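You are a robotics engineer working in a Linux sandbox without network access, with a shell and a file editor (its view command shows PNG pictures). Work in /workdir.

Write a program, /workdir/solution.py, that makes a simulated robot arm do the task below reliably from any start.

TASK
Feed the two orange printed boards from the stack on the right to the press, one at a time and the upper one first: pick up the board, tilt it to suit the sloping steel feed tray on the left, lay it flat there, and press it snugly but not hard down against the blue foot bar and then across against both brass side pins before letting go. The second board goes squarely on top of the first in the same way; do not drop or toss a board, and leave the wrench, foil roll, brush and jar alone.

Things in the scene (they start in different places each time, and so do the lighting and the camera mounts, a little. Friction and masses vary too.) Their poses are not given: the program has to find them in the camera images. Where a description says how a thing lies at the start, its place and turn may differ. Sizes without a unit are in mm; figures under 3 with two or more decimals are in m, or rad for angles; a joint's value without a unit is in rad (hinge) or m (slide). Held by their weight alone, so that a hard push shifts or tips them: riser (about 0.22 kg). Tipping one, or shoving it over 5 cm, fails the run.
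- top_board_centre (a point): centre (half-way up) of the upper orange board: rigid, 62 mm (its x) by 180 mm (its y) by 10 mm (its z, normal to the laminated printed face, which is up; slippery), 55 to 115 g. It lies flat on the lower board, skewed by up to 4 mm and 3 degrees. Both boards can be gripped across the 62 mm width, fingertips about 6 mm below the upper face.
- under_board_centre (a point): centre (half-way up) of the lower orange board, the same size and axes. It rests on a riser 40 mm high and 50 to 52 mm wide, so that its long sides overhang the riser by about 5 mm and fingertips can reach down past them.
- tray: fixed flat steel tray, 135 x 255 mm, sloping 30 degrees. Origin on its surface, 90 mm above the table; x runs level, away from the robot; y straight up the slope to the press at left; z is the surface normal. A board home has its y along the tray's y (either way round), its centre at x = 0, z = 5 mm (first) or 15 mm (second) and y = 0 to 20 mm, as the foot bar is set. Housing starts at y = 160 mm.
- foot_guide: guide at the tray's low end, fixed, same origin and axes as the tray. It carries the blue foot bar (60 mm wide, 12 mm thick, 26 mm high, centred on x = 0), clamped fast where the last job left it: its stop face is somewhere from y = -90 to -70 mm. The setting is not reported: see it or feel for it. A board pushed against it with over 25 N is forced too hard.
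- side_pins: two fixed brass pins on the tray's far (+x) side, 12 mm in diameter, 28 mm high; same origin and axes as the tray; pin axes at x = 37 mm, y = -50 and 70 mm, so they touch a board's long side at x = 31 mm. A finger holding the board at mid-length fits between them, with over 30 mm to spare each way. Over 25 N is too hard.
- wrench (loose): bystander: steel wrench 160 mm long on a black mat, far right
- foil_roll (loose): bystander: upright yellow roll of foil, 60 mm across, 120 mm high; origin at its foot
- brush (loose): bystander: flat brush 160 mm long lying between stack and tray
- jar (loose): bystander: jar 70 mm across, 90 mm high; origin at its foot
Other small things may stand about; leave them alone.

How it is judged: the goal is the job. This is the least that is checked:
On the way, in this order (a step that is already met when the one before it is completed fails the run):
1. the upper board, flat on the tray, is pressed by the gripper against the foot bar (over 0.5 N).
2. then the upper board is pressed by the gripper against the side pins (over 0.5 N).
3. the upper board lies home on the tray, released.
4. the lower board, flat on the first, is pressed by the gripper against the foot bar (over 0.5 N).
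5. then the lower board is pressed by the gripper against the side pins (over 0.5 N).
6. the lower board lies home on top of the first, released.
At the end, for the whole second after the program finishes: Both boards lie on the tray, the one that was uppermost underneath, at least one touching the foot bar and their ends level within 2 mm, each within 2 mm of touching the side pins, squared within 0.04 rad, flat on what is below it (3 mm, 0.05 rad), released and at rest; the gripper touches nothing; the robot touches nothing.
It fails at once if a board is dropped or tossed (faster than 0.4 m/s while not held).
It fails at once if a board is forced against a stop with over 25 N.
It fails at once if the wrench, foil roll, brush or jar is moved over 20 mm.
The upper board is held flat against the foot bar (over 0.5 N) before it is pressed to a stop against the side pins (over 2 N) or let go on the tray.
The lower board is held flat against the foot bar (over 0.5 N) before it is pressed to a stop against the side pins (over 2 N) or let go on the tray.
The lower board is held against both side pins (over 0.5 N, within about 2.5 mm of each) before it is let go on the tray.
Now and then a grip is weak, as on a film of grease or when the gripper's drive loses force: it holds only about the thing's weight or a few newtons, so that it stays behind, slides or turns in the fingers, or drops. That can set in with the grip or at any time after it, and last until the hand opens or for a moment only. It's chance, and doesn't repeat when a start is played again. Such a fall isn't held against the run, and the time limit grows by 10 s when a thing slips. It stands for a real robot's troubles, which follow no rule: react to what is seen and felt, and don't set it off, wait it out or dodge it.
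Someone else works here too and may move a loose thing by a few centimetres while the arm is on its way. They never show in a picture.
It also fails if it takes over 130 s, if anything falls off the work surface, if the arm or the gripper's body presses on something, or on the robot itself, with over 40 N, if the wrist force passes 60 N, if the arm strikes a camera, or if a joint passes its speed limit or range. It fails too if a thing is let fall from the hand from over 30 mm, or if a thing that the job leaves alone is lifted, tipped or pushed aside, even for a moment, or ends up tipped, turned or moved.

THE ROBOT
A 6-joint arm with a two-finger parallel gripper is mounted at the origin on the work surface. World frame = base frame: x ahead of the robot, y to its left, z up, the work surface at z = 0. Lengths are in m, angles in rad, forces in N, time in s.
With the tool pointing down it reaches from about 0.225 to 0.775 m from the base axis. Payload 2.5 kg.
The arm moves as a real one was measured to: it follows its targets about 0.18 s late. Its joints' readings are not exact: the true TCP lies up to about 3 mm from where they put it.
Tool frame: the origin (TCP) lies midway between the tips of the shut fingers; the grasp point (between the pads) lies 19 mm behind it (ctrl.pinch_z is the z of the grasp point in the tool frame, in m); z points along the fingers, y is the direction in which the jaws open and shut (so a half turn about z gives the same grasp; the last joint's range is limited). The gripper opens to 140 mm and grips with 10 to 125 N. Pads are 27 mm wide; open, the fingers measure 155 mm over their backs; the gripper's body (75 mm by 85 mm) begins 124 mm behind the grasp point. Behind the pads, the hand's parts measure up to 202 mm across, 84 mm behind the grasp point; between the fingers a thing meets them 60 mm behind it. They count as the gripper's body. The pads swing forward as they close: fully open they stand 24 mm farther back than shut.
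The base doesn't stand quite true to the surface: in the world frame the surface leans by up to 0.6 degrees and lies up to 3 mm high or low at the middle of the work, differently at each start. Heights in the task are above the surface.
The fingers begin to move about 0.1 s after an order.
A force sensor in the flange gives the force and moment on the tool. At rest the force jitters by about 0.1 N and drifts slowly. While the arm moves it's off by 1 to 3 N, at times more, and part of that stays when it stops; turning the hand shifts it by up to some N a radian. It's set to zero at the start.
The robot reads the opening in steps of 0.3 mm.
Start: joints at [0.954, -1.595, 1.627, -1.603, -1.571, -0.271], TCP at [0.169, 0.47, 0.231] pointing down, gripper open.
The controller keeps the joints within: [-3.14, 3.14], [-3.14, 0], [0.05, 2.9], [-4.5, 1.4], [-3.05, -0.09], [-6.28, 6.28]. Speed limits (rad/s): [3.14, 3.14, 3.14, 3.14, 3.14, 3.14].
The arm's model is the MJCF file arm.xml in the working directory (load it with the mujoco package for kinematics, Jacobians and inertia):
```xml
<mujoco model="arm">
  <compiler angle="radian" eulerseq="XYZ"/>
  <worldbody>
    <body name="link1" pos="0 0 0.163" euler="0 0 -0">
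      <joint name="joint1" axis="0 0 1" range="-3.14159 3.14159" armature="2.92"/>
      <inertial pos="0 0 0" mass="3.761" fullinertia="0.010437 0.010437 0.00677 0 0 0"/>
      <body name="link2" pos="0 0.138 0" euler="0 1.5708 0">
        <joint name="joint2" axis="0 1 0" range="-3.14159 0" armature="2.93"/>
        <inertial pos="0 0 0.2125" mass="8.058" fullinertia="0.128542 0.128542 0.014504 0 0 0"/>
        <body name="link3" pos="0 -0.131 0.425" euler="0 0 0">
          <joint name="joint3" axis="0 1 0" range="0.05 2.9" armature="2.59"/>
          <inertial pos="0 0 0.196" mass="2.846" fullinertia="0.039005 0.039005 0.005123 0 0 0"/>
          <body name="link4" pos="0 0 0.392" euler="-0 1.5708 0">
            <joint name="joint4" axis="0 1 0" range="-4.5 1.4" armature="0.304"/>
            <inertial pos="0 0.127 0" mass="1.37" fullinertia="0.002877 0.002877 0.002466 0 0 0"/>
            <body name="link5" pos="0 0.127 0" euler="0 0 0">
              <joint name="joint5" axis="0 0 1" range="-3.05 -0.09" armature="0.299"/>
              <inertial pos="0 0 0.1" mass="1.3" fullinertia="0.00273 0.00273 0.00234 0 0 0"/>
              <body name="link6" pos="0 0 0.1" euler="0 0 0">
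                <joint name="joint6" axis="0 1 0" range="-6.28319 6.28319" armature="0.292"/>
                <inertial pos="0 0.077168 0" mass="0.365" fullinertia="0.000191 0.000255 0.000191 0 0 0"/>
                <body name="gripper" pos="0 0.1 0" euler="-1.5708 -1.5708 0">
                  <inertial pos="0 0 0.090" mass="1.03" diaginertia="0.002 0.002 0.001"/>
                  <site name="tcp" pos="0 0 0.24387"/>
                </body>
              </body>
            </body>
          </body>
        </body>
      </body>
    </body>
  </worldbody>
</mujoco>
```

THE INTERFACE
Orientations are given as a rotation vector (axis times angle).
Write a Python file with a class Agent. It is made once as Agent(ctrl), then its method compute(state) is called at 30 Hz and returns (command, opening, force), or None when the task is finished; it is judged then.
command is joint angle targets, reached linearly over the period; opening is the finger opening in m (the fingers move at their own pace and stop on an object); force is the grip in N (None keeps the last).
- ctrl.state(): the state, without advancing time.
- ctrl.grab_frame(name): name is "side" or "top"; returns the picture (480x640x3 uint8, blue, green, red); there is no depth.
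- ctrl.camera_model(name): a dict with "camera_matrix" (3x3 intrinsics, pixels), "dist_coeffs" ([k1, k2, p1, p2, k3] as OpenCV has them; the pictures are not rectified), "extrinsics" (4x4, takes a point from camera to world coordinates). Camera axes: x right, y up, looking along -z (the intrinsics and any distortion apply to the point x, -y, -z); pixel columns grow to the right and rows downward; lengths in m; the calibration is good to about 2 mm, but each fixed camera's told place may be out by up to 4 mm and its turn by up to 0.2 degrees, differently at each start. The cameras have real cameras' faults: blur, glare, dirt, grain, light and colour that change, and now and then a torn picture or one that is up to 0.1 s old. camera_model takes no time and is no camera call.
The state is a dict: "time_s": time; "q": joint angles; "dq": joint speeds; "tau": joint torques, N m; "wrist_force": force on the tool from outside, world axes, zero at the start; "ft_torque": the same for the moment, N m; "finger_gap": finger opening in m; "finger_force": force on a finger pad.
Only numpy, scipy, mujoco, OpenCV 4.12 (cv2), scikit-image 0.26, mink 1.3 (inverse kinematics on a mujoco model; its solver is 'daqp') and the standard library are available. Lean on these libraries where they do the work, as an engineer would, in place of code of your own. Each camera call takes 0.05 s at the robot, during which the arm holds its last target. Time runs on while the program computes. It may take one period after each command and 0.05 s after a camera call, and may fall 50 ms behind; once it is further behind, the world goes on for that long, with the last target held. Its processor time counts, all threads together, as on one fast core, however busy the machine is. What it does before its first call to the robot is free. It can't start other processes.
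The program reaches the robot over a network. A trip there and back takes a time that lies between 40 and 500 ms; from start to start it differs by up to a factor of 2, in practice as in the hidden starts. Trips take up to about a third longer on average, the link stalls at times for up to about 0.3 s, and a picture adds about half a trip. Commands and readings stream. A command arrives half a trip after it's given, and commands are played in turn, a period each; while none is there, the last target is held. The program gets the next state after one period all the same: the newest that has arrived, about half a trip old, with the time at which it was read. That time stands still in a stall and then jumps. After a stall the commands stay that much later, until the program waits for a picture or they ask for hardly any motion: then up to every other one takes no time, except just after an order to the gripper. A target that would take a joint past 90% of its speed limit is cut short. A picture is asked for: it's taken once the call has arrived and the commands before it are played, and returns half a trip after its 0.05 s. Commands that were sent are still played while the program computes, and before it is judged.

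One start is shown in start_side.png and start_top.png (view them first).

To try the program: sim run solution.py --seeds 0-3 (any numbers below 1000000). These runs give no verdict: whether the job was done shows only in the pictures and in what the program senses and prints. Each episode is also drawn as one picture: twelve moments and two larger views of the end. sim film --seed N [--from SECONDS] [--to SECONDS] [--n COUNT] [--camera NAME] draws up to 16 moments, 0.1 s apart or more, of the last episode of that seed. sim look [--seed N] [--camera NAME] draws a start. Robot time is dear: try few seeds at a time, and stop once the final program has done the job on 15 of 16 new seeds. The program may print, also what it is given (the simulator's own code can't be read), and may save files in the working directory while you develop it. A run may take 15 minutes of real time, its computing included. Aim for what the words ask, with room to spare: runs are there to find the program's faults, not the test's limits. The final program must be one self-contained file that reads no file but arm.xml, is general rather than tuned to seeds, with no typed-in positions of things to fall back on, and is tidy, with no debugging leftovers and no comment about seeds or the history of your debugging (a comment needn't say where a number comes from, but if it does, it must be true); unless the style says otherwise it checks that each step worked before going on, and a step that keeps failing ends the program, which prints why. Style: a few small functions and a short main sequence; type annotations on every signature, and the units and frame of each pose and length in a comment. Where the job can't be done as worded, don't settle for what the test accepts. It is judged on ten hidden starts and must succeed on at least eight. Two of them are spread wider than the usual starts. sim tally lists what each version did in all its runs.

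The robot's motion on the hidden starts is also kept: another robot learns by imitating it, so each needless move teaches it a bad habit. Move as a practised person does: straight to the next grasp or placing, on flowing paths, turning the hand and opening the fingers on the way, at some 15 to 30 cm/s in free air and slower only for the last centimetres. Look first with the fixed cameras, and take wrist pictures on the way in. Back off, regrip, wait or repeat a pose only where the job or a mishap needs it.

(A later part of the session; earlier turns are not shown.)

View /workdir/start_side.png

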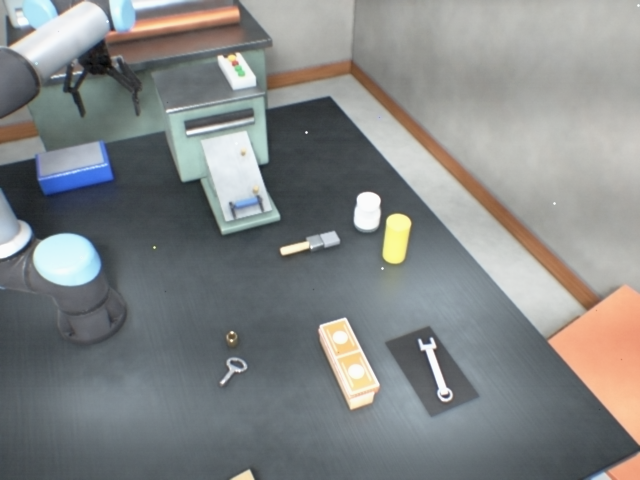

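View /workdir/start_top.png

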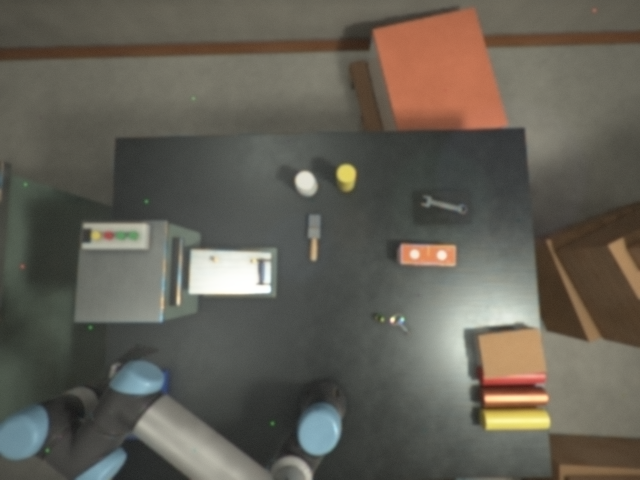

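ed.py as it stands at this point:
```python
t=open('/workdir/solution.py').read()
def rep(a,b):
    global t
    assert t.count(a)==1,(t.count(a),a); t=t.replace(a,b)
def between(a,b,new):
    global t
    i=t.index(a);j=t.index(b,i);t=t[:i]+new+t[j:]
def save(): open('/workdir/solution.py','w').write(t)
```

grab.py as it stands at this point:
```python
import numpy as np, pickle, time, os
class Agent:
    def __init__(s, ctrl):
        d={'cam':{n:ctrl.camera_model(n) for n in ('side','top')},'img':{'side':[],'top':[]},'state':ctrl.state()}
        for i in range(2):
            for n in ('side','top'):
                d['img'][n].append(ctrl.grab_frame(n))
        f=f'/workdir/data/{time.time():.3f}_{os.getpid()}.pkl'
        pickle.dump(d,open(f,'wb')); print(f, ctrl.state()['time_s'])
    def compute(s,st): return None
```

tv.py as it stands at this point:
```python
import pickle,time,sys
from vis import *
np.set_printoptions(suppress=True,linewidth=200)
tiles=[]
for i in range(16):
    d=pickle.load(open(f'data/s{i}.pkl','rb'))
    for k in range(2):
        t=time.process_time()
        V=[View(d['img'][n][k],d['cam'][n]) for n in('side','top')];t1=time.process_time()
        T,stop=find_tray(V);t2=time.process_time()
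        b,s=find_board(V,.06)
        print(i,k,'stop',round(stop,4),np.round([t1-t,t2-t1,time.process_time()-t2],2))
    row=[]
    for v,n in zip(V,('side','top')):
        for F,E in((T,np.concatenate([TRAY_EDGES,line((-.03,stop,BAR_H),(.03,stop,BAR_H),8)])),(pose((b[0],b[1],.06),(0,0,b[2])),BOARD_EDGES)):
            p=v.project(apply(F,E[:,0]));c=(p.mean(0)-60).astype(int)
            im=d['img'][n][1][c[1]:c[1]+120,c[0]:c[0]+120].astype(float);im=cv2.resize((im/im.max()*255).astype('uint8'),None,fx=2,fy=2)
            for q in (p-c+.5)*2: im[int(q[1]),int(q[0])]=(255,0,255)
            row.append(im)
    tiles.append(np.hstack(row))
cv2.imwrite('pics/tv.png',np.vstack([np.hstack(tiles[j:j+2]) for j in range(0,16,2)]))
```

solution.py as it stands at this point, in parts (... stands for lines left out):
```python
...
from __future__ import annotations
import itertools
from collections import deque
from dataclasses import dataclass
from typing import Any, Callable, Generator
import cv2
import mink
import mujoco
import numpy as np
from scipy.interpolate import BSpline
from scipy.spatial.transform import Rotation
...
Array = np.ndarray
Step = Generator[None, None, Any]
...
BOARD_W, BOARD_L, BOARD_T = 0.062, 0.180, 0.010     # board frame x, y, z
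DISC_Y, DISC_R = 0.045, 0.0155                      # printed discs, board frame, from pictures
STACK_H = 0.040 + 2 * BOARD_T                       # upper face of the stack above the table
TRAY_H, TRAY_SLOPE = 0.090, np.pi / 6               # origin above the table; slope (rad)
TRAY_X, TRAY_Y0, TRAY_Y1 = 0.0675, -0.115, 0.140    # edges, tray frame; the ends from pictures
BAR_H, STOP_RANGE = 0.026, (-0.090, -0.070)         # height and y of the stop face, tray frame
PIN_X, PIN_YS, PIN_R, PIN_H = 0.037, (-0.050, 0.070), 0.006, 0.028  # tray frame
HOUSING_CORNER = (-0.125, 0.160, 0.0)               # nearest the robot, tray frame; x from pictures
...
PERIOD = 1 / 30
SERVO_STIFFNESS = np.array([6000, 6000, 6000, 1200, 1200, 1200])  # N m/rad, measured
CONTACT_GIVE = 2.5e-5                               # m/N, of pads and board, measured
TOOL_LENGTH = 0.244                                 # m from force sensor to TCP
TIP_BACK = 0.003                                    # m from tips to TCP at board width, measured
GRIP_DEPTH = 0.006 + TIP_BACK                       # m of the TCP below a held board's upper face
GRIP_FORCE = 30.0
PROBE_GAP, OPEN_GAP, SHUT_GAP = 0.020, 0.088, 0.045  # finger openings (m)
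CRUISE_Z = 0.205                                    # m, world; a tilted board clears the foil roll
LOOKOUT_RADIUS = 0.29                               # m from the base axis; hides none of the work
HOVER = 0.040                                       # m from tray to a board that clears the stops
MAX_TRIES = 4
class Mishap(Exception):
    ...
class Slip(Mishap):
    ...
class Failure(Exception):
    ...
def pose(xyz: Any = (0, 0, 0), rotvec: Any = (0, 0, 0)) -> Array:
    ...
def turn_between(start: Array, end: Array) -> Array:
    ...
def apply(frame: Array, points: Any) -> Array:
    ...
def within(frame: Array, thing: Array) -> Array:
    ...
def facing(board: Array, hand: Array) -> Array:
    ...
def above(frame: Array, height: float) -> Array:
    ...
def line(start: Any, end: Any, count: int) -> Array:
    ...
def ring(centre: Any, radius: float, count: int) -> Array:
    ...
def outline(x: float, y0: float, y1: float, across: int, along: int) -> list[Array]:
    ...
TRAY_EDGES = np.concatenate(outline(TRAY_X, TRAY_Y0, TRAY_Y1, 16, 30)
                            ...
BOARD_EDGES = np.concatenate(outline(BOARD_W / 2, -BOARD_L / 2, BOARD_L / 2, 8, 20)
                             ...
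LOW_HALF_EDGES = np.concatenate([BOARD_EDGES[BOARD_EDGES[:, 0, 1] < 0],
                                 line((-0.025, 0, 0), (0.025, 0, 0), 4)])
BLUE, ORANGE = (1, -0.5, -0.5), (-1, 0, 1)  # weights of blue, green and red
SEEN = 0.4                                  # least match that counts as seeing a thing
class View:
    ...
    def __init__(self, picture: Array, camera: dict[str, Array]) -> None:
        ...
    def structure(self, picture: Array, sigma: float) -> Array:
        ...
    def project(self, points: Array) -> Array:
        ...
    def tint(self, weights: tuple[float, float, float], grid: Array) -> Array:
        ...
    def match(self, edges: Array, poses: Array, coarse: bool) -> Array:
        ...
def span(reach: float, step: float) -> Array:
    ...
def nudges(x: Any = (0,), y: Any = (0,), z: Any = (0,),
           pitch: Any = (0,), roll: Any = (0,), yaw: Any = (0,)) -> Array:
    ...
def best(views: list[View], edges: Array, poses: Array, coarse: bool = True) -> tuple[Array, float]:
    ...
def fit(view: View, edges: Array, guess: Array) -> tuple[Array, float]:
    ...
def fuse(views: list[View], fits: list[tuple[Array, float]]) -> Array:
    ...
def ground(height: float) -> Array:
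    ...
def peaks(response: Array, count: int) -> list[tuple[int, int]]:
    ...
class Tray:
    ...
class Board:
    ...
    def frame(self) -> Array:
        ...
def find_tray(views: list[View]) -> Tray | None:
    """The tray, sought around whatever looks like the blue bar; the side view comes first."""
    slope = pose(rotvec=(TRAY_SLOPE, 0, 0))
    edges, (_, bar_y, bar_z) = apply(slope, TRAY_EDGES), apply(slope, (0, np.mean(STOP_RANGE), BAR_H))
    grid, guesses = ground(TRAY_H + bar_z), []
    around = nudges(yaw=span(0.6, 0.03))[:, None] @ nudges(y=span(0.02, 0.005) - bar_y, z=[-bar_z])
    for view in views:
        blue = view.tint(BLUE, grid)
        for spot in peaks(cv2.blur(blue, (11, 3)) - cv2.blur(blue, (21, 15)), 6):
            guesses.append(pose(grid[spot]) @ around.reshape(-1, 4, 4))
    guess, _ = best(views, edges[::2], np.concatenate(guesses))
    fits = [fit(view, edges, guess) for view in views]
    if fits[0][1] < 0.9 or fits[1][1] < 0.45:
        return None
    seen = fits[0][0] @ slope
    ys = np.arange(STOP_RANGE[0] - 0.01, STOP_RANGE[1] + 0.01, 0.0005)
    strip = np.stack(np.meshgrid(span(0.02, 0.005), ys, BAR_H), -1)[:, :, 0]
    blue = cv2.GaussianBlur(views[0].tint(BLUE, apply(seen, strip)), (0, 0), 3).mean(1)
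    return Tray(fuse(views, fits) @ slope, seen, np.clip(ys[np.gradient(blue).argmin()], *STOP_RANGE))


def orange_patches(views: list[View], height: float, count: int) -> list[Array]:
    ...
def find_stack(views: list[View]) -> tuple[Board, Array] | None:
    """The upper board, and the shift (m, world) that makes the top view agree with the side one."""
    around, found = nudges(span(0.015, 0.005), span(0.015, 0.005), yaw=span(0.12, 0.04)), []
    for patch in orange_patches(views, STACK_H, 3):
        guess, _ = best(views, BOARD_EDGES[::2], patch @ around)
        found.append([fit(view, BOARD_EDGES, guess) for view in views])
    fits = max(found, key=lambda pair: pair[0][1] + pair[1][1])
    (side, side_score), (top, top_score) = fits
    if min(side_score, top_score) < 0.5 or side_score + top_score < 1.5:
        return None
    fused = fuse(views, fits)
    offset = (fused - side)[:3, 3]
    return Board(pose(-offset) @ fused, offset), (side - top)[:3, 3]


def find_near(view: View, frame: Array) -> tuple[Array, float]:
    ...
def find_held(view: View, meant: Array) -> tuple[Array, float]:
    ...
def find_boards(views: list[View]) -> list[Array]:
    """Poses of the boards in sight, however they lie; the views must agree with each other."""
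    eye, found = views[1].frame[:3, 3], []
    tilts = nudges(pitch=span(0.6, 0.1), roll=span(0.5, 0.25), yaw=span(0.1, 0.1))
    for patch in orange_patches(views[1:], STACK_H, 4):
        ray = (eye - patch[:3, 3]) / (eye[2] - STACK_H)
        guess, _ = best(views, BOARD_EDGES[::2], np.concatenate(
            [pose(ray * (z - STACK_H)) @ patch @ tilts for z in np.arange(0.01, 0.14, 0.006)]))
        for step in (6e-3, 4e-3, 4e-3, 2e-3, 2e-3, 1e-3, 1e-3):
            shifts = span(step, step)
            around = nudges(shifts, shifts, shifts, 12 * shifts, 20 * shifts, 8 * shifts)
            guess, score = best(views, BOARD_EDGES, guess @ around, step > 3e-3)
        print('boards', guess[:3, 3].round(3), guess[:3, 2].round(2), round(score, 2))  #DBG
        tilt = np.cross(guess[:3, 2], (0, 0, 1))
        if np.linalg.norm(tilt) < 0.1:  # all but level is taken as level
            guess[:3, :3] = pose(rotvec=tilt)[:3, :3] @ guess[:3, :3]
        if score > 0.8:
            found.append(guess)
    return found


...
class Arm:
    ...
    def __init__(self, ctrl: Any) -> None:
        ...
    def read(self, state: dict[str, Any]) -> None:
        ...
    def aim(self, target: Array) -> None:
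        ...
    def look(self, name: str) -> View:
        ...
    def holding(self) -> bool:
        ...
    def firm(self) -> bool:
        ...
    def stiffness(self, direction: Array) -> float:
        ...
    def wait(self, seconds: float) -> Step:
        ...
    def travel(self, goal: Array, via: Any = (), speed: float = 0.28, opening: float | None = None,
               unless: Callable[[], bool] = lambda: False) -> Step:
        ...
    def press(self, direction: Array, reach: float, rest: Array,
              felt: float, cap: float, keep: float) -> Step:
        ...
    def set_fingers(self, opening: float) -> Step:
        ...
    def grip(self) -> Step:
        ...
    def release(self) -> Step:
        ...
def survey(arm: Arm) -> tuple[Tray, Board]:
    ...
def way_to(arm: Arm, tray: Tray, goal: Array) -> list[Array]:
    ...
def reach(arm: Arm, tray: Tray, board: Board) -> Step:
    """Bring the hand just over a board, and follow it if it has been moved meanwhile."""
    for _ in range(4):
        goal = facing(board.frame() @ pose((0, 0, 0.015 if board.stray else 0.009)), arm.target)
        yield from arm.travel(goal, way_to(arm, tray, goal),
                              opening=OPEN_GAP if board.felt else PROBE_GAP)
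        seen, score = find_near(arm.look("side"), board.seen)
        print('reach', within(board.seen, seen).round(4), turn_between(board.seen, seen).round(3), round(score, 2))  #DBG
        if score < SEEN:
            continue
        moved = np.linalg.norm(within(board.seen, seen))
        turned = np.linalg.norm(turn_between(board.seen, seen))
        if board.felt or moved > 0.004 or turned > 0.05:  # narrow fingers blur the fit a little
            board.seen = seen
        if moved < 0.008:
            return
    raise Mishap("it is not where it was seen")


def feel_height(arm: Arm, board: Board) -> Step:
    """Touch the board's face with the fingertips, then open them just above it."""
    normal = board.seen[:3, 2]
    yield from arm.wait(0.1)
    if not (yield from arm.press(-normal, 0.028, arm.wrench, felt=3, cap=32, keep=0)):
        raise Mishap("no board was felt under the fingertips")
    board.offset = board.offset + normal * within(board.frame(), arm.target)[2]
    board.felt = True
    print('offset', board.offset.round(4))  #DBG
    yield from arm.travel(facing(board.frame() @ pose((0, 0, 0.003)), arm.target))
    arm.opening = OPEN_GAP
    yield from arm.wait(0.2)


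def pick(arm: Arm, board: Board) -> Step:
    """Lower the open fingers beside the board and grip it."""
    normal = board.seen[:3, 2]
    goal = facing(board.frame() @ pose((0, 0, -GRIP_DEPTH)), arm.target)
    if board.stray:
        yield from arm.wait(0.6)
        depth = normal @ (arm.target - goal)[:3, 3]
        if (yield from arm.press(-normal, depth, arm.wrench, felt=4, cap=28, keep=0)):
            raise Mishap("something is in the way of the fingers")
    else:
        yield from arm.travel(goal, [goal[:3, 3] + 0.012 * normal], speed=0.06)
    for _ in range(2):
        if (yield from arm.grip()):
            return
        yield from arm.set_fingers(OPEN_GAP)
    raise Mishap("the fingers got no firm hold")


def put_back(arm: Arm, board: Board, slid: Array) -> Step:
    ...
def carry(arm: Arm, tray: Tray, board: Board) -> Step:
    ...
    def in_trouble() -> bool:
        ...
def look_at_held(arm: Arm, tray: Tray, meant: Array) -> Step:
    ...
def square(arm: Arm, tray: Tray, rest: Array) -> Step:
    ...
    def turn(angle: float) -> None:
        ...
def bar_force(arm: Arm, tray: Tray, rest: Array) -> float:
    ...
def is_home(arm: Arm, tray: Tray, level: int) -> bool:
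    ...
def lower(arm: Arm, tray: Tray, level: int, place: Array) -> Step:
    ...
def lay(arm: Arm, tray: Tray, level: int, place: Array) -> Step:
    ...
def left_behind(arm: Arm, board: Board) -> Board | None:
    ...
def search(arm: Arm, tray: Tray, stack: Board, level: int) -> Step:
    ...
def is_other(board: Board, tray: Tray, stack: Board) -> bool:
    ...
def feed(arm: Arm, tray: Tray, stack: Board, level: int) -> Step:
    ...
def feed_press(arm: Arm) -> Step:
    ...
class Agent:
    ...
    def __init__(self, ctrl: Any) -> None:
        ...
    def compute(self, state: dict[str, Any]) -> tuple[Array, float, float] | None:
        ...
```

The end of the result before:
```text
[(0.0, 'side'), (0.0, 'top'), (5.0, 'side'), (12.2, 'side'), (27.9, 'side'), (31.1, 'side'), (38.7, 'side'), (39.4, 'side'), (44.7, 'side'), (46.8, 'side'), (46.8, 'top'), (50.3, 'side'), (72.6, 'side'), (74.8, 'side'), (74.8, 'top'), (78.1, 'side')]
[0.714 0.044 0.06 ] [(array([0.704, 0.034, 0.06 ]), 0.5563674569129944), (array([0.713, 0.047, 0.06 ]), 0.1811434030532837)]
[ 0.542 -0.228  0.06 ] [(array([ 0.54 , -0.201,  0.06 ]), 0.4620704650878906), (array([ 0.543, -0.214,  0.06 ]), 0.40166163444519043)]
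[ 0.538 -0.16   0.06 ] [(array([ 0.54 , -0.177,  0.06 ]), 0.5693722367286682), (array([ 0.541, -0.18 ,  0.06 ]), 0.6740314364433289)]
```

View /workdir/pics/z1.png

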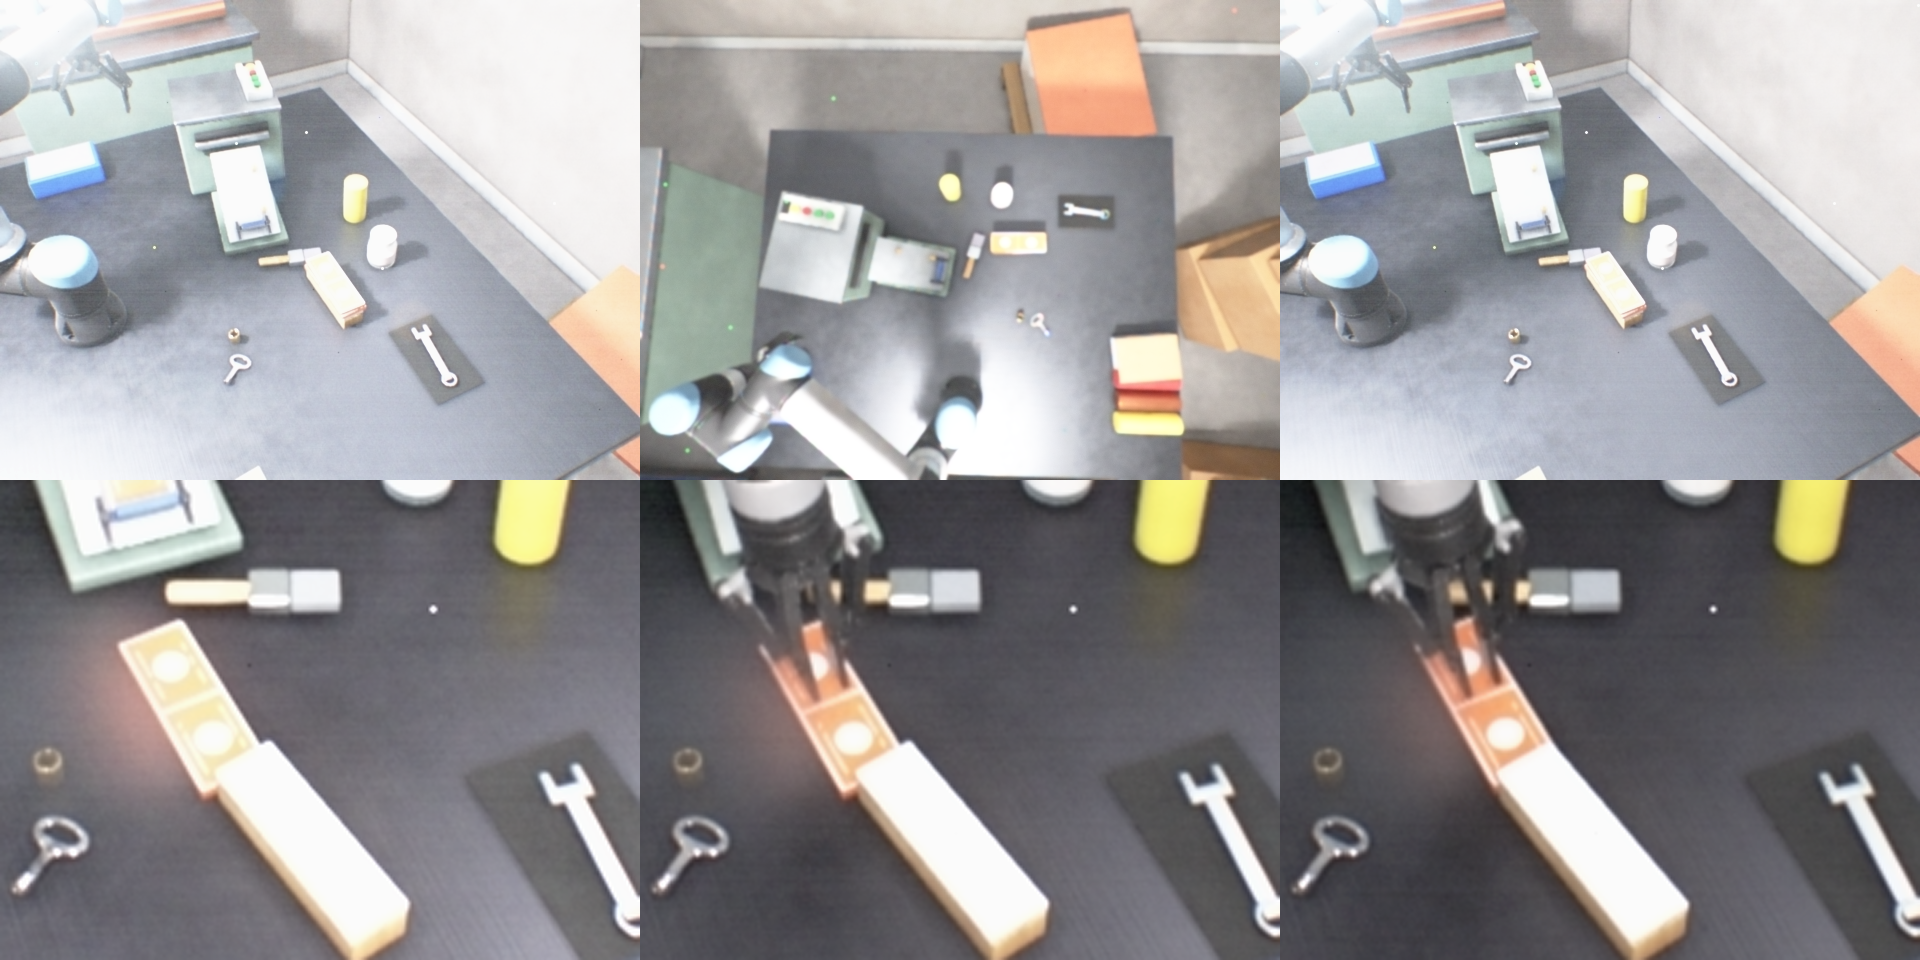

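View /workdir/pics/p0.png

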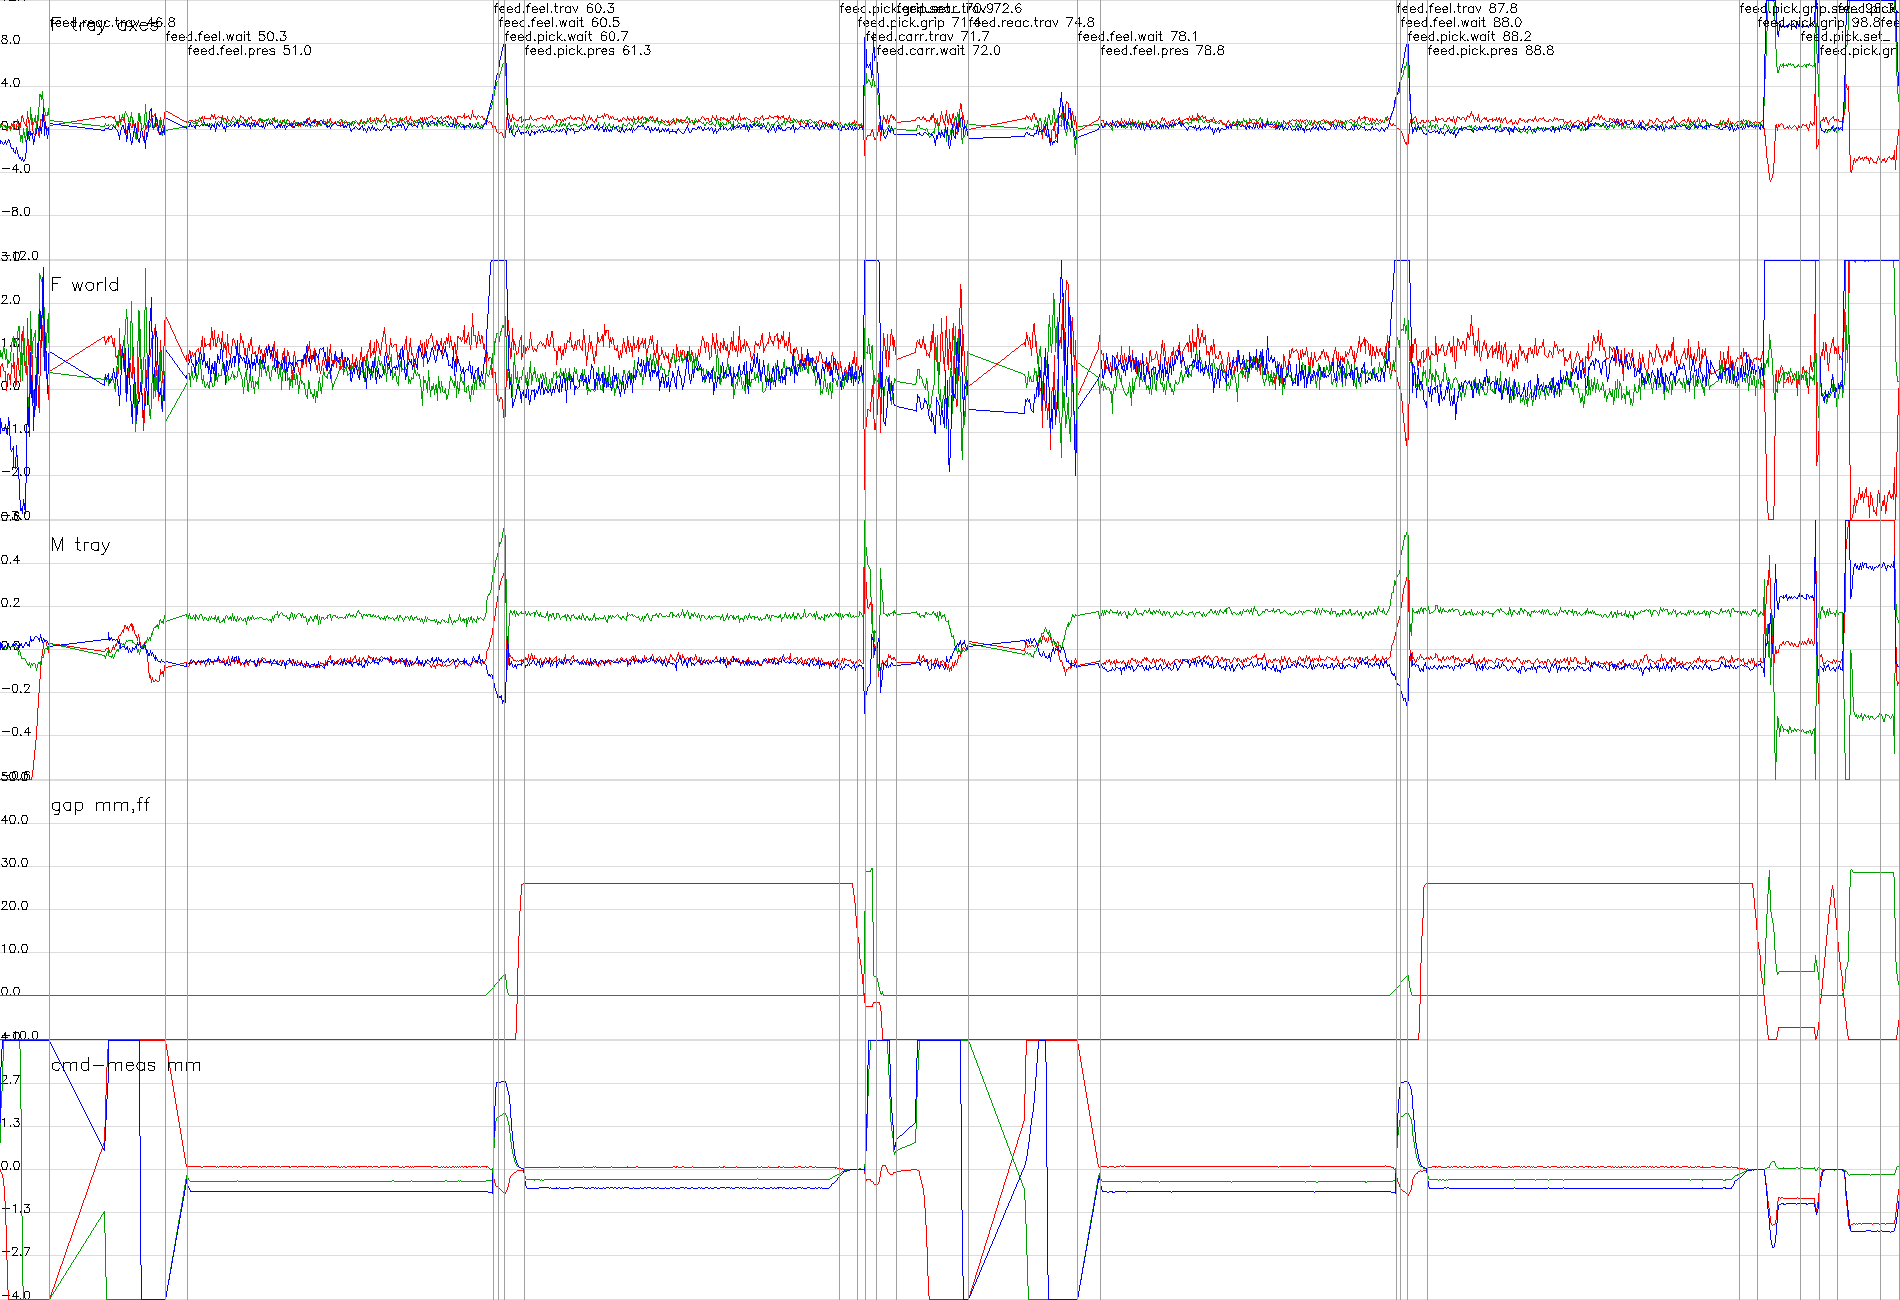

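```bash
cd /workdir; cat > e4.py <<'E'
from ed import *
rep('''nudges(span(0.015, 0.005), span(0.015, 0.005), yaw=span(0.12, 0.04)), []
    for patch in orange_patches(views, STACK_H, 3):''','''nudges(span(0.015, 0.005), span(0.06, 0.005), yaw=span(0.15, 0.05)), []
    for patch in orange_patches(views, STACK_H, 4):''')
rep('''    if min(side_score, top_score) < 0.5 or side_score + top_score < 1.5:''','''    print('stack', [(round(a[1], 2), round(b[1], 2), a[0][:2, 3].round(2)) for a, b in found])  #DBG
    if min(side_score, top_score) < SEEN or side_score + top_score < 1.1:''')
rep('''    if fits[0][1] < 0.9 or''','''    print('tray', round(fits[0][1], 2), round(fits[1][1], 2), (fits[0][0] - fits[1][0])[:2, 3].round(4), turn_between(fits[0][0], fits[1][0])[2].round(3))  #DBG
    if fits[0][1] < 0.9 or''')
between("        tilt = np.cross(guess[:3, 2], (0, 0, 1))","        if score > 0.8",'''        yaw, pitch, roll = Rotation.from_matrix(guess[:3, :3]).as_euler("ZXY")
        tilt = (pitch * (abs(pitch) > 0.06), roll * (abs(roll) > 0.22))  # less is within the noise
        guess[:3, :3] = Rotation.from_euler("ZXY", (yaw, *tilt)).as_matrix()
''')
rep("0.015 if board.stray else 0.009","0.009")
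rep("felt=3, cap=32, keep=0","felt=3, cap=38, keep=0")
rep("felt=4, cap=28, keep=0","felt=4, cap=38, keep=0")
rep("0.028, arm.wrench","0.022, arm.wrench")
save()
E
python e4.py; sed -i 's/range(2)/range(1)/' grab.py; sim run grab.py --seeds 100-159 > g.log; python - <<'E'
import re,os
t=open('/workdir/g.log').read()
for m in re.finditer(r'seed (\d+):.*?(/workdir/data/\S+) (\S+)',t,re.S): os.rename(m[2],f'/workdir/data/s{m[1]}.pkl')
import pickle
P=pickle.load(open('/workdir/data/run18.pkl','rb'))['pics']
pickle.dump(dict(img={p[1]:[p[2]] for p in P[:2]},cam={p[1]:p[3] for p in P[:2]}),open('/workdir/data/s18.pkl','wb'))
E
cat > tv.py <<'E'
import pickle,time,sys
from solution import *
np.set_printoptions(suppress=True,linewidth=200)
for i in [18]+list(range(100,160)):
    d=pickle.load(open(f'data/s{i}.pkl','rb'));t=time.process_time()
    V=[View(d['img'][n][0],d['cam'][n]) for n in('side','top')]
    import io,contextlib;o=io.StringIO()
    with contextlib.redirect_stdout(o): T=find_tray(V);b=find_stack(V)
    print(i,o.getvalue().replace('\n',' ').replace('array',''),'FAIL' if not(T and b) else (T.frame[:2,3].round(2),round(float(T.stop),3),b[1][:2].round(3)),round(time.process_time()-t,2))
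E
python tv.py
```

```text
18 tray 1.01 0.8 [-0.0008  0.0049] 0.008 stack [(0.62, 0.17, ([0.73, 0.08])), (0.6, 0.68, ([ 0.54, -0.18])), (0.6, 0.68, ([ 0.54, -0.18])), (0.29, 0.21, ([ 0.45, -0.03]))]  (array([0.45, 0.17]), -0.079, array([-0.001,  0.002])) 0.33
100 tray 1.36 1.09 [-0.0057 -0.002 ] 0.0 stack [(0.72, 0.06, ([0.7 , 0.02])), (1.44, 1.28, ([ 0.47, -0.21])), (0.01, 0.41, ([ 0.2 , -0.59])), (0.01, 0.4, ([ 0.14, -0.55]))]  (array([0.58, 0.31]), -0.081, array([-0.002,  0.002])) 0.3
101 tray 1.58 1.15 [-0.0013 -0.0072] 0.002 stack [(0.52, 0.25, ([ 0.76, -0.1 ])), (1.6, 1.28, ([ 0.48, -0.19])), (1.6, 1.28, ([ 0.48, -0.19])), (0.11, 0.39, ([ 0.2 , -0.61]))]  (array([0.58, 0.11]), -0.079, array([-0.001, -0.005])) 0.28
102 tray 0.5 0.03 [0.0113 0.0085] 0.098 stack [(0.52, 0.22, ([ 0.73, -0.11])), (0.87, 1.29, ([ 0.45, -0.28])), (0.12, 0.31, ([ 0.17, -0.54])), (0.14, 0.41, ([ 0.2 , -0.61]))]  FAIL 0.29
103 tray 1.3 0.93 [-0.0099  0.0001] 0.02 stack [(0.45, 0.2, ([ 0.68, -0.13])), (1.43, 1.23, ([ 0.5 , -0.34])), (1.42, 1.23, ([ 0.5 , -0.34])), (1.43, 1.23, ([ 0.5 , -0.34]))]  (array([0.47, 0.28]), -0.089, array([-0.005, -0.003])) 0.3
104 tray 0.86 1.24 [-0.0019 -0.0025] -0.004 stack [(0.14, 0.29, ([0.8 , 0.05])), (0.64, 1.31, ([ 0.56, -0.2 ])), (0.01, 0.46, ([ 0.16, -0.55])), (0.01, 0.46, ([ 0.21, -0.6 ]))]  FAIL 0.29
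105 tray 1.35 1.01 [-0.004  -0.0043] 0.022 stack [(0.14, 0.44, ([ 0.13, -0.53])), (0.11, 0.46, ([ 0.21, -0.57])), (0.78, 1.17, ([ 0.55, -0.22])), (0.78, 1.18, ([ 0.55, -0.22]))]  (array([0.6 , 0.21]), -0.084, array([-0.005, -0.006])) 0.28
106 tray 1.49 1.03 [-0.0007 -0.0035] -0.01 stack [(0.68, 0.09, ([0.72, 0.04])), (1.43, 1.22, ([ 0.51, -0.19])), (0.1, 0.39, ([ 0.2 , -0.58])), (0.11, 0.44, ([ 0.13, -0.54]))]  (array([0.48, 0.21]), -0.081, array([-0.   , -0.002])) 0.29
107 tray 1.49 1.12 [-0.0079 -0.0037] 0.002 stack [(0.62, 0.02, ([ 0.73, -0.08])), (1.64, 1.07, ([ 0.48, -0.25])), (0.09, 0.4, ([ 0.19, -0.6 ])), (0.09, 0.38, ([ 0.13, -0.55]))]  (array([0.54, 0.14]), -0.087, array([-0.004,  0.   ])) 0.29
108 tray 1.47 0.94 [0.005  0.0087] 0.006 stack [(1.66, 1.29, ([ 0.42, -0.33])), (0.19, 0.13, ([0.84, 0.07])), (0.54, 0.14, ([0.8 , 0.04])), (0.06, 0.46, ([ 0.2, -0.6]))]  (array([0.49, 0.18]), -0.073, array([0.004, 0.004])) 0.28
109 tray 1.44 1.07 [0.0008 0.0075] 0.004 stack [(0.65, 0.17, ([ 0.73, -0.09])), (1.03, 1.18, ([ 0.52, -0.3 ])), (1.03, 1.18, ([ 0.52, -0.3 ])), (1.03, 1.18, ([ 0.52, -0.3 ]))]  (array([0.44, 0.33]), -0.073, array([0.003, 0.014])) 0.27
110 tray 1.5 0.86 [ 0.01   -0.0053] 0.01 stack [(0.67, 0.15, ([ 0.8 , -0.07])), (0.12, 0.33, ([ 0.81, -0.09])), (0.24, 0.35, ([ 0.14, -0.55])), (0.24, 0.38, ([ 0.2 , -0.61]))]  FAIL 0.27
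111 tray 1.38 1.17 [0.0031 0.0117] 0.0 stack [(0.64, 0.34, ([0.76, 0.1 ])), (0.99, 1.28, ([ 0.49, -0.36])), (0.14, 0.38, ([ 0.21, -0.6 ])), (0.11, 0.42, ([ 0.17, -0.53]))]  (array([0.43, 0.16]), -0.089, array([0.007, 0.011])) 0.27
112 tray 1.47 1.07 [-0.0003 -0.0132] 0.01 stack [(1.68, 1.24, ([ 0.54, -0.28])), (0.4, 0.3, ([ 0.69, -0.15])), (0.18, 0.45, ([ 0.14, -0.54])), (0.24, 0.44, ([ 0.2 , -0.61]))]  (array([0.58, 0.18]), -0.079, array([ 0.   , -0.009])) 0.29
113 tray 1.56 1.08 [-0.0068  0.0011] 0.002 stack [(0.48, 0.2, ([0.75, 0.02])), (1.46, 1.15, ([ 0.62, -0.13])), (1.46, 1.15, ([ 0.62, -0.13])), (0.02, 0.41, ([ 0.19, -0.58]))]  (array([0.58, 0.23]), -0.077, array([-0.005,  0.   ])) 0.29
114 tray 1.17 0.88 [0.0006 0.0053] -0.012 stack [(1.14, 1.2, ([ 0.54, -0.32])), (0.1, 0.47, ([ 0.2, -0.6])), (0.09, 0.45, ([ 0.13, -0.54])), (0.41, 0.28, ([ 0.85, -0.11]))]  (array([0.68, 0.07]), -0.09, array([0.001, 0.006])) 0.28
115 tray 1.42 1.02 [ 0.0035 -0.0083] 0.008 stack [(1.42, 1.27, ([ 0.37, -0.32])), (0.4, 0.15, ([ 0.73, -0.14])), (0.03, 0.42, ([ 0.2 , -0.59])), (0.04, 0.45, ([ 0.14, -0.53]))]  (array([0.55, 0.27]), -0.08, array([ 0.007, -0.006])) 0.28
116 tray 1.44 0.93 [0.0074 0.0051] -0.026 stack [(0.39, 0.24, ([ 0.78, -0.  ])), (1.47, 1.15, ([ 0.54, -0.1 ])), (0.04, 0.39, ([ 0.21, -0.58])), (0.07, 0.38, ([ 0.14, -0.51]))]  (array([0.57, 0.25]), -0.072, array([0.007, 0.001])) 0.28
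117 tray 1.45 1.23 [ 0.0051 -0.0023] 0.004 stack [(0.17, 0.27, ([ 0.81, -0.02])), (1.32, 1.25, ([ 0.64, -0.16])), (1.32, 1.25, ([ 0.64, -0.16])), (0.18, 0.47, ([ 0.14, -0.55]))]  (array([0.54, 0.25]), -0.075, array([ 0.004, -0.004])) 0.28
118 tray 1.41 0.83 [ 0.0054 -0.0017] 0.018 stack [(0.71, 0.03, ([0.73, 0.01])), (1.42, 1.21, ([ 0.47, -0.2 ])), (1.42, 1.21, ([ 0.47, -0.2 ])), (0.04, 0.36, ([ 0.14, -0.52]))]  (array([0.59, 0.16]), -0.077, array([ 0.006, -0.003])) 0.28
119 tray 1.42 1.2 [0.003  0.0004] 0.004 stack [(0.66, 0.15, ([0.74, 0.07])), (1.02, 1.12, ([ 0.65, -0.15])), (1.02, 1.12, ([ 0.65, -0.15])), (1.02, 1.12, ([ 0.65, -0.15]))]  (array([0.62, 0.27]), -0.082, array([0.002, 0.   ])) 0.27
120 tray 1.49 0.99 [-0.0064 -0.0064] 0.002 stack [(0.66, 0.22, ([0.7 , 0.07])), (1.08, 1.2, ([ 0.5, -0.3])), (1.08, 1.2, ([ 0.5, -0.3])), (0.23, 0.39, ([ 0.2, -0.6]))]  (array([0.49, 0.12]), -0.083, array([-0.001, -0.001])) 0.27
121 tray 1.45 1.05 [0.0042 0.0099] -0.012 stack [(1.51, 1.23, ([ 0.52, -0.12])), (0.34, 0.27, ([ 0.75, -0.11])), (0.03, 0.47, ([ 0.2 , -0.58])), (0.46, 0.36, ([ 0.5 , -0.03]))]  (array([0.66, 0.27]), -0.077, array([0.004, 0.008])) 0.28
122 tray 1.51 0.79 [ 0.0066 -0.0043] 0.0 stack [(1.23, 1.25, ([ 0.54, -0.26])), (0.25, 0.26, ([ 0.81, -0.02])), (0.42, 0.22, ([0.81, 0.02])), (0.11, 0.44, ([ 0.21, -0.58]))]  (array([0.61, 0.16]), -0.073, array([ 0.006, -0.003])) 0.28
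123 tray 1.46 0.89 [ 0.0021 -0.0018] 0.014 stack [(1.35, 1.24, ([ 0.59, -0.13])), (0.14, 0.45, ([ 0.14, -0.53])), (0.11, 0.48, ([ 0.22, -0.57])), (0.37, 0.25, ([ 0.7 , -0.14]))]  (array([0.64, 0.27]), -0.077, array([-0.001, -0.003])) 0.27
124 tray 1.45 1.11 [-0.0112 -0.0008] 0.008 stack [(0.59, 0.08, ([ 0.73, -0.1 ])), (1.13, 1.17, ([ 0.43, -0.23])), (1.12, 1.17, ([ 0.43, -0.23])), (0.08, 0.35, ([ 0.16, -0.53]))]  (array([0.49, 0.17]), -0.084, array([-0.011,  0.002])) 0.28
125 tray 1.52 0.89 [0.0011 0.0005] 0.004 stack [(0.71, 0.09, ([0.76, 0.05])), (1.58, 1.23, ([ 0.56, -0.19])), (0.3, 0.18, ([0.81, 0.1 ])), (0.11, 0.4, ([ 0.2 , -0.57]))]  (array([0.54, 0.32]), -0.08, array([0.001, 0.002])) 0.29
126 tray 1.52 1.12 [-0.003  -0.0046] 0.004 stack [(1.58, 1.11, ([ 0.61, -0.19])), (0.55, 0.05, ([ 0.77, -0.08])), (0.12, 0.43, ([ 0.14, -0.53])), (0.18, 0.42, ([ 0.2, -0.6]))]  (array([0.45, 0.29]), -0.071, array([-0.001,  0.001])) 0.28
127 tray 1.26 1.13 [-0.0017 -0.0006] 0.012 stack [(1.44, 1.25, ([ 0.42, -0.26])), (0.57, 0.27, ([0.69, 0.03])), (0.03, 0.43, ([ 0.14, -0.55])), (0.04, 0.4, ([ 0.21, -0.6 ]))]  (array([0.53, 0.2 ]), -0.09, array([-0.003, -0.001])) 0.27
128 tray 1.51 1.01 [-0.0037 -0.0064] 0.014 stack [(0.07, 0.33, ([ 0.84, -0.05])), (1.13, 1.27, ([ 0.5 , -0.29])), (0.26, 0.34, ([ 0.14, -0.55])), (0.23, 0.39, ([ 0.2, -0.6]))]  (array([0.6 , 0.13]), -0.086, array([-0.002, -0.003])) 0.28
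129 tray 1.51 1.04 [0.005  0.0007] 0.004 stack [(0.46, 0.25, ([ 0.67, -0.08])), (1.44, 1.28, ([ 0.55, -0.1 ])), (1.44, 1.29, ([ 0.55, -0.1 ])), (0.16, 0.34, ([ 0.67, -0.05]))]  (array([0.45, 0.29]), -0.07, array([0.002, 0.001])) 0.27
130 tray 1.44 0.92 [-0.0013 -0.0082] -0.0 stack [(1.56, 1.18, ([ 0.5 , -0.24])), (0.27, 0.19, ([ 0.69, -0.03])), (0.01, 0.46, ([ 0.13, -0.53])), (0.01, 0.41, ([ 0.2 , -0.59]))]  (array([0.63, 0.19]), -0.088, array([-0.   , -0.005])) 0.27
131 tray 1.55 1.12 [ 0.0017 -0.0023] -0.004 stack [(0.62, 0.16, ([0.74, 0.06])), (1.45, 1.1, ([ 0.54, -0.29])), (1.44, 1.1, ([ 0.54, -0.29])), (0.0, 0.42, ([ 0.21, -0.6 ]))]  (array([0.47, 0.26]), -0.077, array([ 0.002, -0.   ])) 0.28
132 tray 1.4 0.93 [-0.0036  0.0055] 0.014 stack [(0.41, 0.25, ([0.72, 0.02])), (1.57, 1.22, ([ 0.54, -0.19])), (0.13, 0.41, ([ 0.2, -0.6])), (0.11, 0.41, ([ 0.13, -0.54]))]  (array([0.51, 0.25]), -0.085, array([-0.003,  0.008])) 0.28
133 tray 1.47 0.95 [-0.0045 -0.0156] -0.006 stack [(1.65, 1.26, ([ 0.6 , -0.21])), (0.66, 0.02, ([ 0.8 , -0.11])), (0.09, 0.31, ([ 0.84, -0.11])), (0.12, 0.4, ([ 0.2 , -0.61]))]  (array([0.54, 0.28]), -0.071, array([-0.004, -0.012])) 0.29
134 tray 1.45 1.36 [0.0082 0.001 ] -0.002 stack [(1.53, 1.28, ([ 0.48, -0.13])), (0.66, 0.18, ([0.79, 0.06])), (1.52, 1.28, ([ 0.48, -0.13])), (0.14, 0.36, ([ 0.14, -0.55]))]  (array([0.59, 0.25]), -0.078, array([ 0.006, -0.001])) 0.28
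135 tray 1.6 0.82 [0.0028 0.0053] 0.004 stack [(0.69, 0.03, ([ 0.74, -0.09])), (1.65, 1.29, ([ 0.45, -0.23])), (0.01, 0.39, ([ 0.2 , -0.58])), (0.01, 0.37, ([ 0.13, -0.52]))]  (array([0.55, 0.13]), -0.077, array([0.002, 0.01 ])) 0.29
136 tray 1.35 0.98 [ 0.0009 -0.0025] 0.032 stack [(0.19, 0.34, ([ 0.82, -0.14])), (0.15, 0.39, ([ 0.14, -0.53])), (0.69, 1.11, ([ 0.53, -0.19])), (0.24, 0.4, ([ 0.2, -0.6]))]  (array([0.6 , 0.08]), -0.086, array([ 0.001, -0.003])) 0.29
137 tray 1.48 1.11 [ 0.0048 -0.0107] 0.006 stack [(1.61, 1.26, ([ 0.46, -0.22])), (1.61, 1.26, ([ 0.46, -0.22])), (0.61, 0.09, ([ 0.76, -0.07])), (0.14, 0.44, ([ 0.14, -0.54]))]  (array([0.56, 0.28]), -0.09, array([ 0.005, -0.007])) 0.28
138 tray 1.23 0.89 [-0.0078 -0.006 ] 0.004 stack [(0.12, 0.31, ([0.83, 0.02])), (0.59, 1.18, ([ 0.48, -0.27])), (0.14, 0.33, ([0.75, 0.02])), (0.16, 0.46, ([ 0.13, -0.53]))]  (array([0.56, 0.32]), -0.072, array([-0.008, -0.004])) 0.29
139 tray 1.43 0.99 [-0.0054 -0.004 ] 0.002 stack [(1.43, 1.27, ([ 0.46, -0.16])), (1.44, 1.27, ([ 0.46, -0.16])), (0.56, 0.19, ([0.82, 0.06])), (0.09, 0.38, ([0.79, 0.03]))]  (array([0.65, 0.14]), -0.089, array([-0.006, -0.001])) 0.31
140 tray 1.54 0.91 [ 0.005 -0.002] 0.006 stack [(1.21, 1.2, ([ 0.58, -0.18])), (0.14, 0.43, ([ 0.14, -0.54])), (0.12, 0.46, ([ 0.22, -0.57])), (0.34, 0.25, ([ 0.74, -0.16]))]  (array([0.47, 0.21]), -0.075, array([ 0.002, -0.001])) 0.28
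141 tray 1.5 1.19 [ 0.0012 -0.0069] 0.0 stack [(0.74, -0.0, ([ 0.71, -0.09])), (1.39, 1.21, ([ 0.54, -0.14])), (1.39, 1.21, ([ 0.54, -0.14])), (0.11, 0.41, ([ 0.21, -0.57]))]  (array([0.49, 0.29]), -0.07, array([ 0.001, -0.004])) 0.28
142 tray 1.46 1.05 [-0.0015 -0.0003] 0.01 stack [(1.59, 1.3, ([ 0.48, -0.06])), (0.71, 0.16, ([0.79, 0.2 ])), (0.05, 0.39, ([ 0.13, -0.54])), (0.02, 0.41, ([ 0.21, -0.58]))]  (array([0.61, 0.22]), -0.072, array([-0., -0.])) 0.28
143 tray 1.18 1.32 [-0.0049 -0.0058] -0.004 stack [(0.63, 0.29, ([0.73, 0.01])), (0.89, 1.29, ([ 0.52, -0.11])), (0.89, 1.29, ([ 0.52, -0.11])), (0.3, 0.35, ([ 0.14, -0.56]))]  (array([0.62, 0.25]), -0.083, array([-0.004, -0.004])) 0.28
144 tray 1.57 0.86 [0.0076 0.0031] -0.002 stack [(1.57, 1.24, ([ 0.52, -0.37])), (0.2, 0.04, ([ 0.85, -0.16])), (0.09, 0.18, ([ 0.86, -0.13])), (0.12, 0.33, ([ 0.2, -0.6]))]  (array([0.54, 0.06]), -0.075, array([0.008, 0.002])) 0.27
145 tray 1.6 0.75 [-0.0021 -0.0008] -0.018 stack [(1.44, 1.31, ([ 0.64, -0.11])), (0.43, 0.17, ([0.79, 0.1 ])), (0.15, 0.4, ([ 0.21, -0.57])), (0.13, 0.39, ([ 0.14, -0.54]))]  (array([0.46, 0.14]), -0.07, array([0.   , 0.002])) 0.28
146 tray 1.51 0.89 [-0.0062 -0.01  ] 0.004 stack [(1.61, 1.16, ([ 0.54, -0.27])), (0.37, 0.3, ([ 0.73, -0.01])), (0.26, 0.16, ([0.83, 0.09])), (0.13, 0.46, ([ 0.21, -0.57]))]  (array([0.52, 0.13]), -0.08, array([-0.007, -0.004])) 0.27
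147 tray 0.15 0.51 [-0.0077 -0.0228] 0.148 stack [(1.56, 1.28, ([ 0.6 , -0.14])), (0.27, 0.36, ([ 0.14, -0.55])), (0.24, 0.39, ([ 0.2, -0.6])), (0.4, 0.36, ([ 0.81, -0.01]))]  FAIL 0.29
148 tray 1.46 1.18 [0.0001 0.003 ] 0.0 stack [(0.64, 0.14, ([0.71, 0.06])), (1.1, 1.23, ([ 0.63, -0.17])), (1.1, 1.23, ([ 0.63, -0.17])), (0.02, 0.41, ([ 0.15, -0.53]))]  (array([0.45, 0.22]), -0.089, array([-0.,  0.])) 0.29
149 tray 1.56 1.28 [-0.001  -0.0026] -0.002 stack [(0.49, 0.27, ([0.71, 0.  ])), (1.54, 1.3, ([ 0.48, -0.19])), (0.01, 0.37, ([ 0.14, -0.54])), (0.0, 0.41, ([ 0.21, -0.59]))]  (array([0.45, 0.16]), -0.084, array([-0.001, -0.003])) 0.28
150 tray 1.51 0.96 [-0.0026 -0.0013] 0.002 stack [(0.47, 0.26, ([ 0.7 , -0.11])), (0.55, 0.04, ([ 0.73, -0.06])), (1.12, 1.19, ([ 0.65, -0.22])), (1.12, 1.19, ([ 0.65, -0.22]))]  (array([0.53, 0.2 ]), -0.08, array([0.002, 0.002])) 0.28
151 tray 1.47 0.5 [ 0.0003 -0.011 ] -0.032 stack [(1.46, 1.23, ([ 0.53, -0.3 ])), (0.31, 0.3, ([ 0.69, -0.16])), (0.17, 0.38, ([ 0.2 , -0.61])), (0.11, 0.45, ([ 0.13, -0.54]))]  (array([0.66, 0.23]), -0.087, array([-0.001, -0.006])) 0.27
152 tray 1.33 1.18 [ 0.0029 -0.0029] 0.008 stack [(0.51, 0.38, ([ 0.72, -0.01])), (1.2, 1.23, ([ 0.41, -0.15])), (1.2, 1.23, ([ 0.41, -0.15])), (0.18, 0.43, ([ 0.2, -0.6]))]  (array([0.64, 0.19]), -0.09, array([0.004, 0.001])) 0.27
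153 tray 0.87 1.04 [-0.0033 -0.0116] 0.006 stack [(1.25, 1.28, ([ 0.5 , -0.29])), (0.47, 0.25, ([0.69, 0.03])), (0.05, 0.35, ([ 0.17, -0.53])), (0.04, 0.41, ([ 0.21, -0.6 ]))]  FAIL 0.27
154 tray 0.5 0.13 [-0.0175  0.0198] 0.098 stack [(0.62, 0.17, ([0.78, 0.02])), (1.65, 1.12, ([ 0.48, -0.34])), (0.1, 0.42, ([ 0.17, -0.54])), (0.12, 0.36, ([ 0.21, -0.58]))]  FAIL 0.27
155 tray 1.3 1.09 [0.0011 0.0045] 0.004 stack [(1.32, 1.3, ([ 0.43, -0.1 ])), (0.63, 0.12, ([0.79, 0.04])), (1.32, 1.3, ([ 0.43, -0.1 ])), (0.23, 0.43, ([ 0.14, -0.55]))]  (array([0.47, 0.25]), -0.085, array([0.001, 0.004])) 0.27
156 tray 1.41 1.31 [-0.0039 -0.0049] 0.006 stack [(0.69, 0.14, ([0.79, 0.06])), (1.19, 1.28, ([ 0.43, -0.17])), (0.02, 0.31, ([0.84, 0.04])), (1.19, 1.28, ([ 0.43, -0.17]))]  (array([0.4 , 0.22]), -0.076, array([-0.003, -0.   ])) 0.27
157 tray 1.54 0.83 [-0.0007  0.0034] -0.0 stack [(0.78, 0.11, ([0.72, 0.05])), (1.63, 1.26, ([ 0.54, -0.2 ])), (0.05, 0.41, ([ 0.2, -0.6])), (0.04, 0.37, ([ 0.13, -0.54]))]  (array([0.55, 0.14]), -0.071, array([0.   , 0.006])) 0.27
158 tray 1.41 0.72 [ 0.0054 -0.0039] -0.022 stack [(1.62, 1.26, ([ 0.67, -0.14])), (0.57, 0.21, ([ 0.76, -0.01])), (0.08, 0.4, ([ 0.2, -0.6])), (0.08, 0.42, ([ 0.14, -0.54]))]  (array([0.54, 0.24]), -0.087, array([ 0.005, -0.001])) 0.28
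159 tray 1.51 0.94 [-0.0009  0.0022] 0.004 stack [(1.46, 1.29, ([ 0.47, -0.28])), (0.33, 0.39, ([ 0.71, -0.03])), (0.21, 0.41, ([ 0.13, -0.55])), (0.21, 0.45, ([ 0.2, -0.6]))]  (array([0.49, 0.2 ]), -0.07, array([-0.   ,  0.002])) 0.28
```

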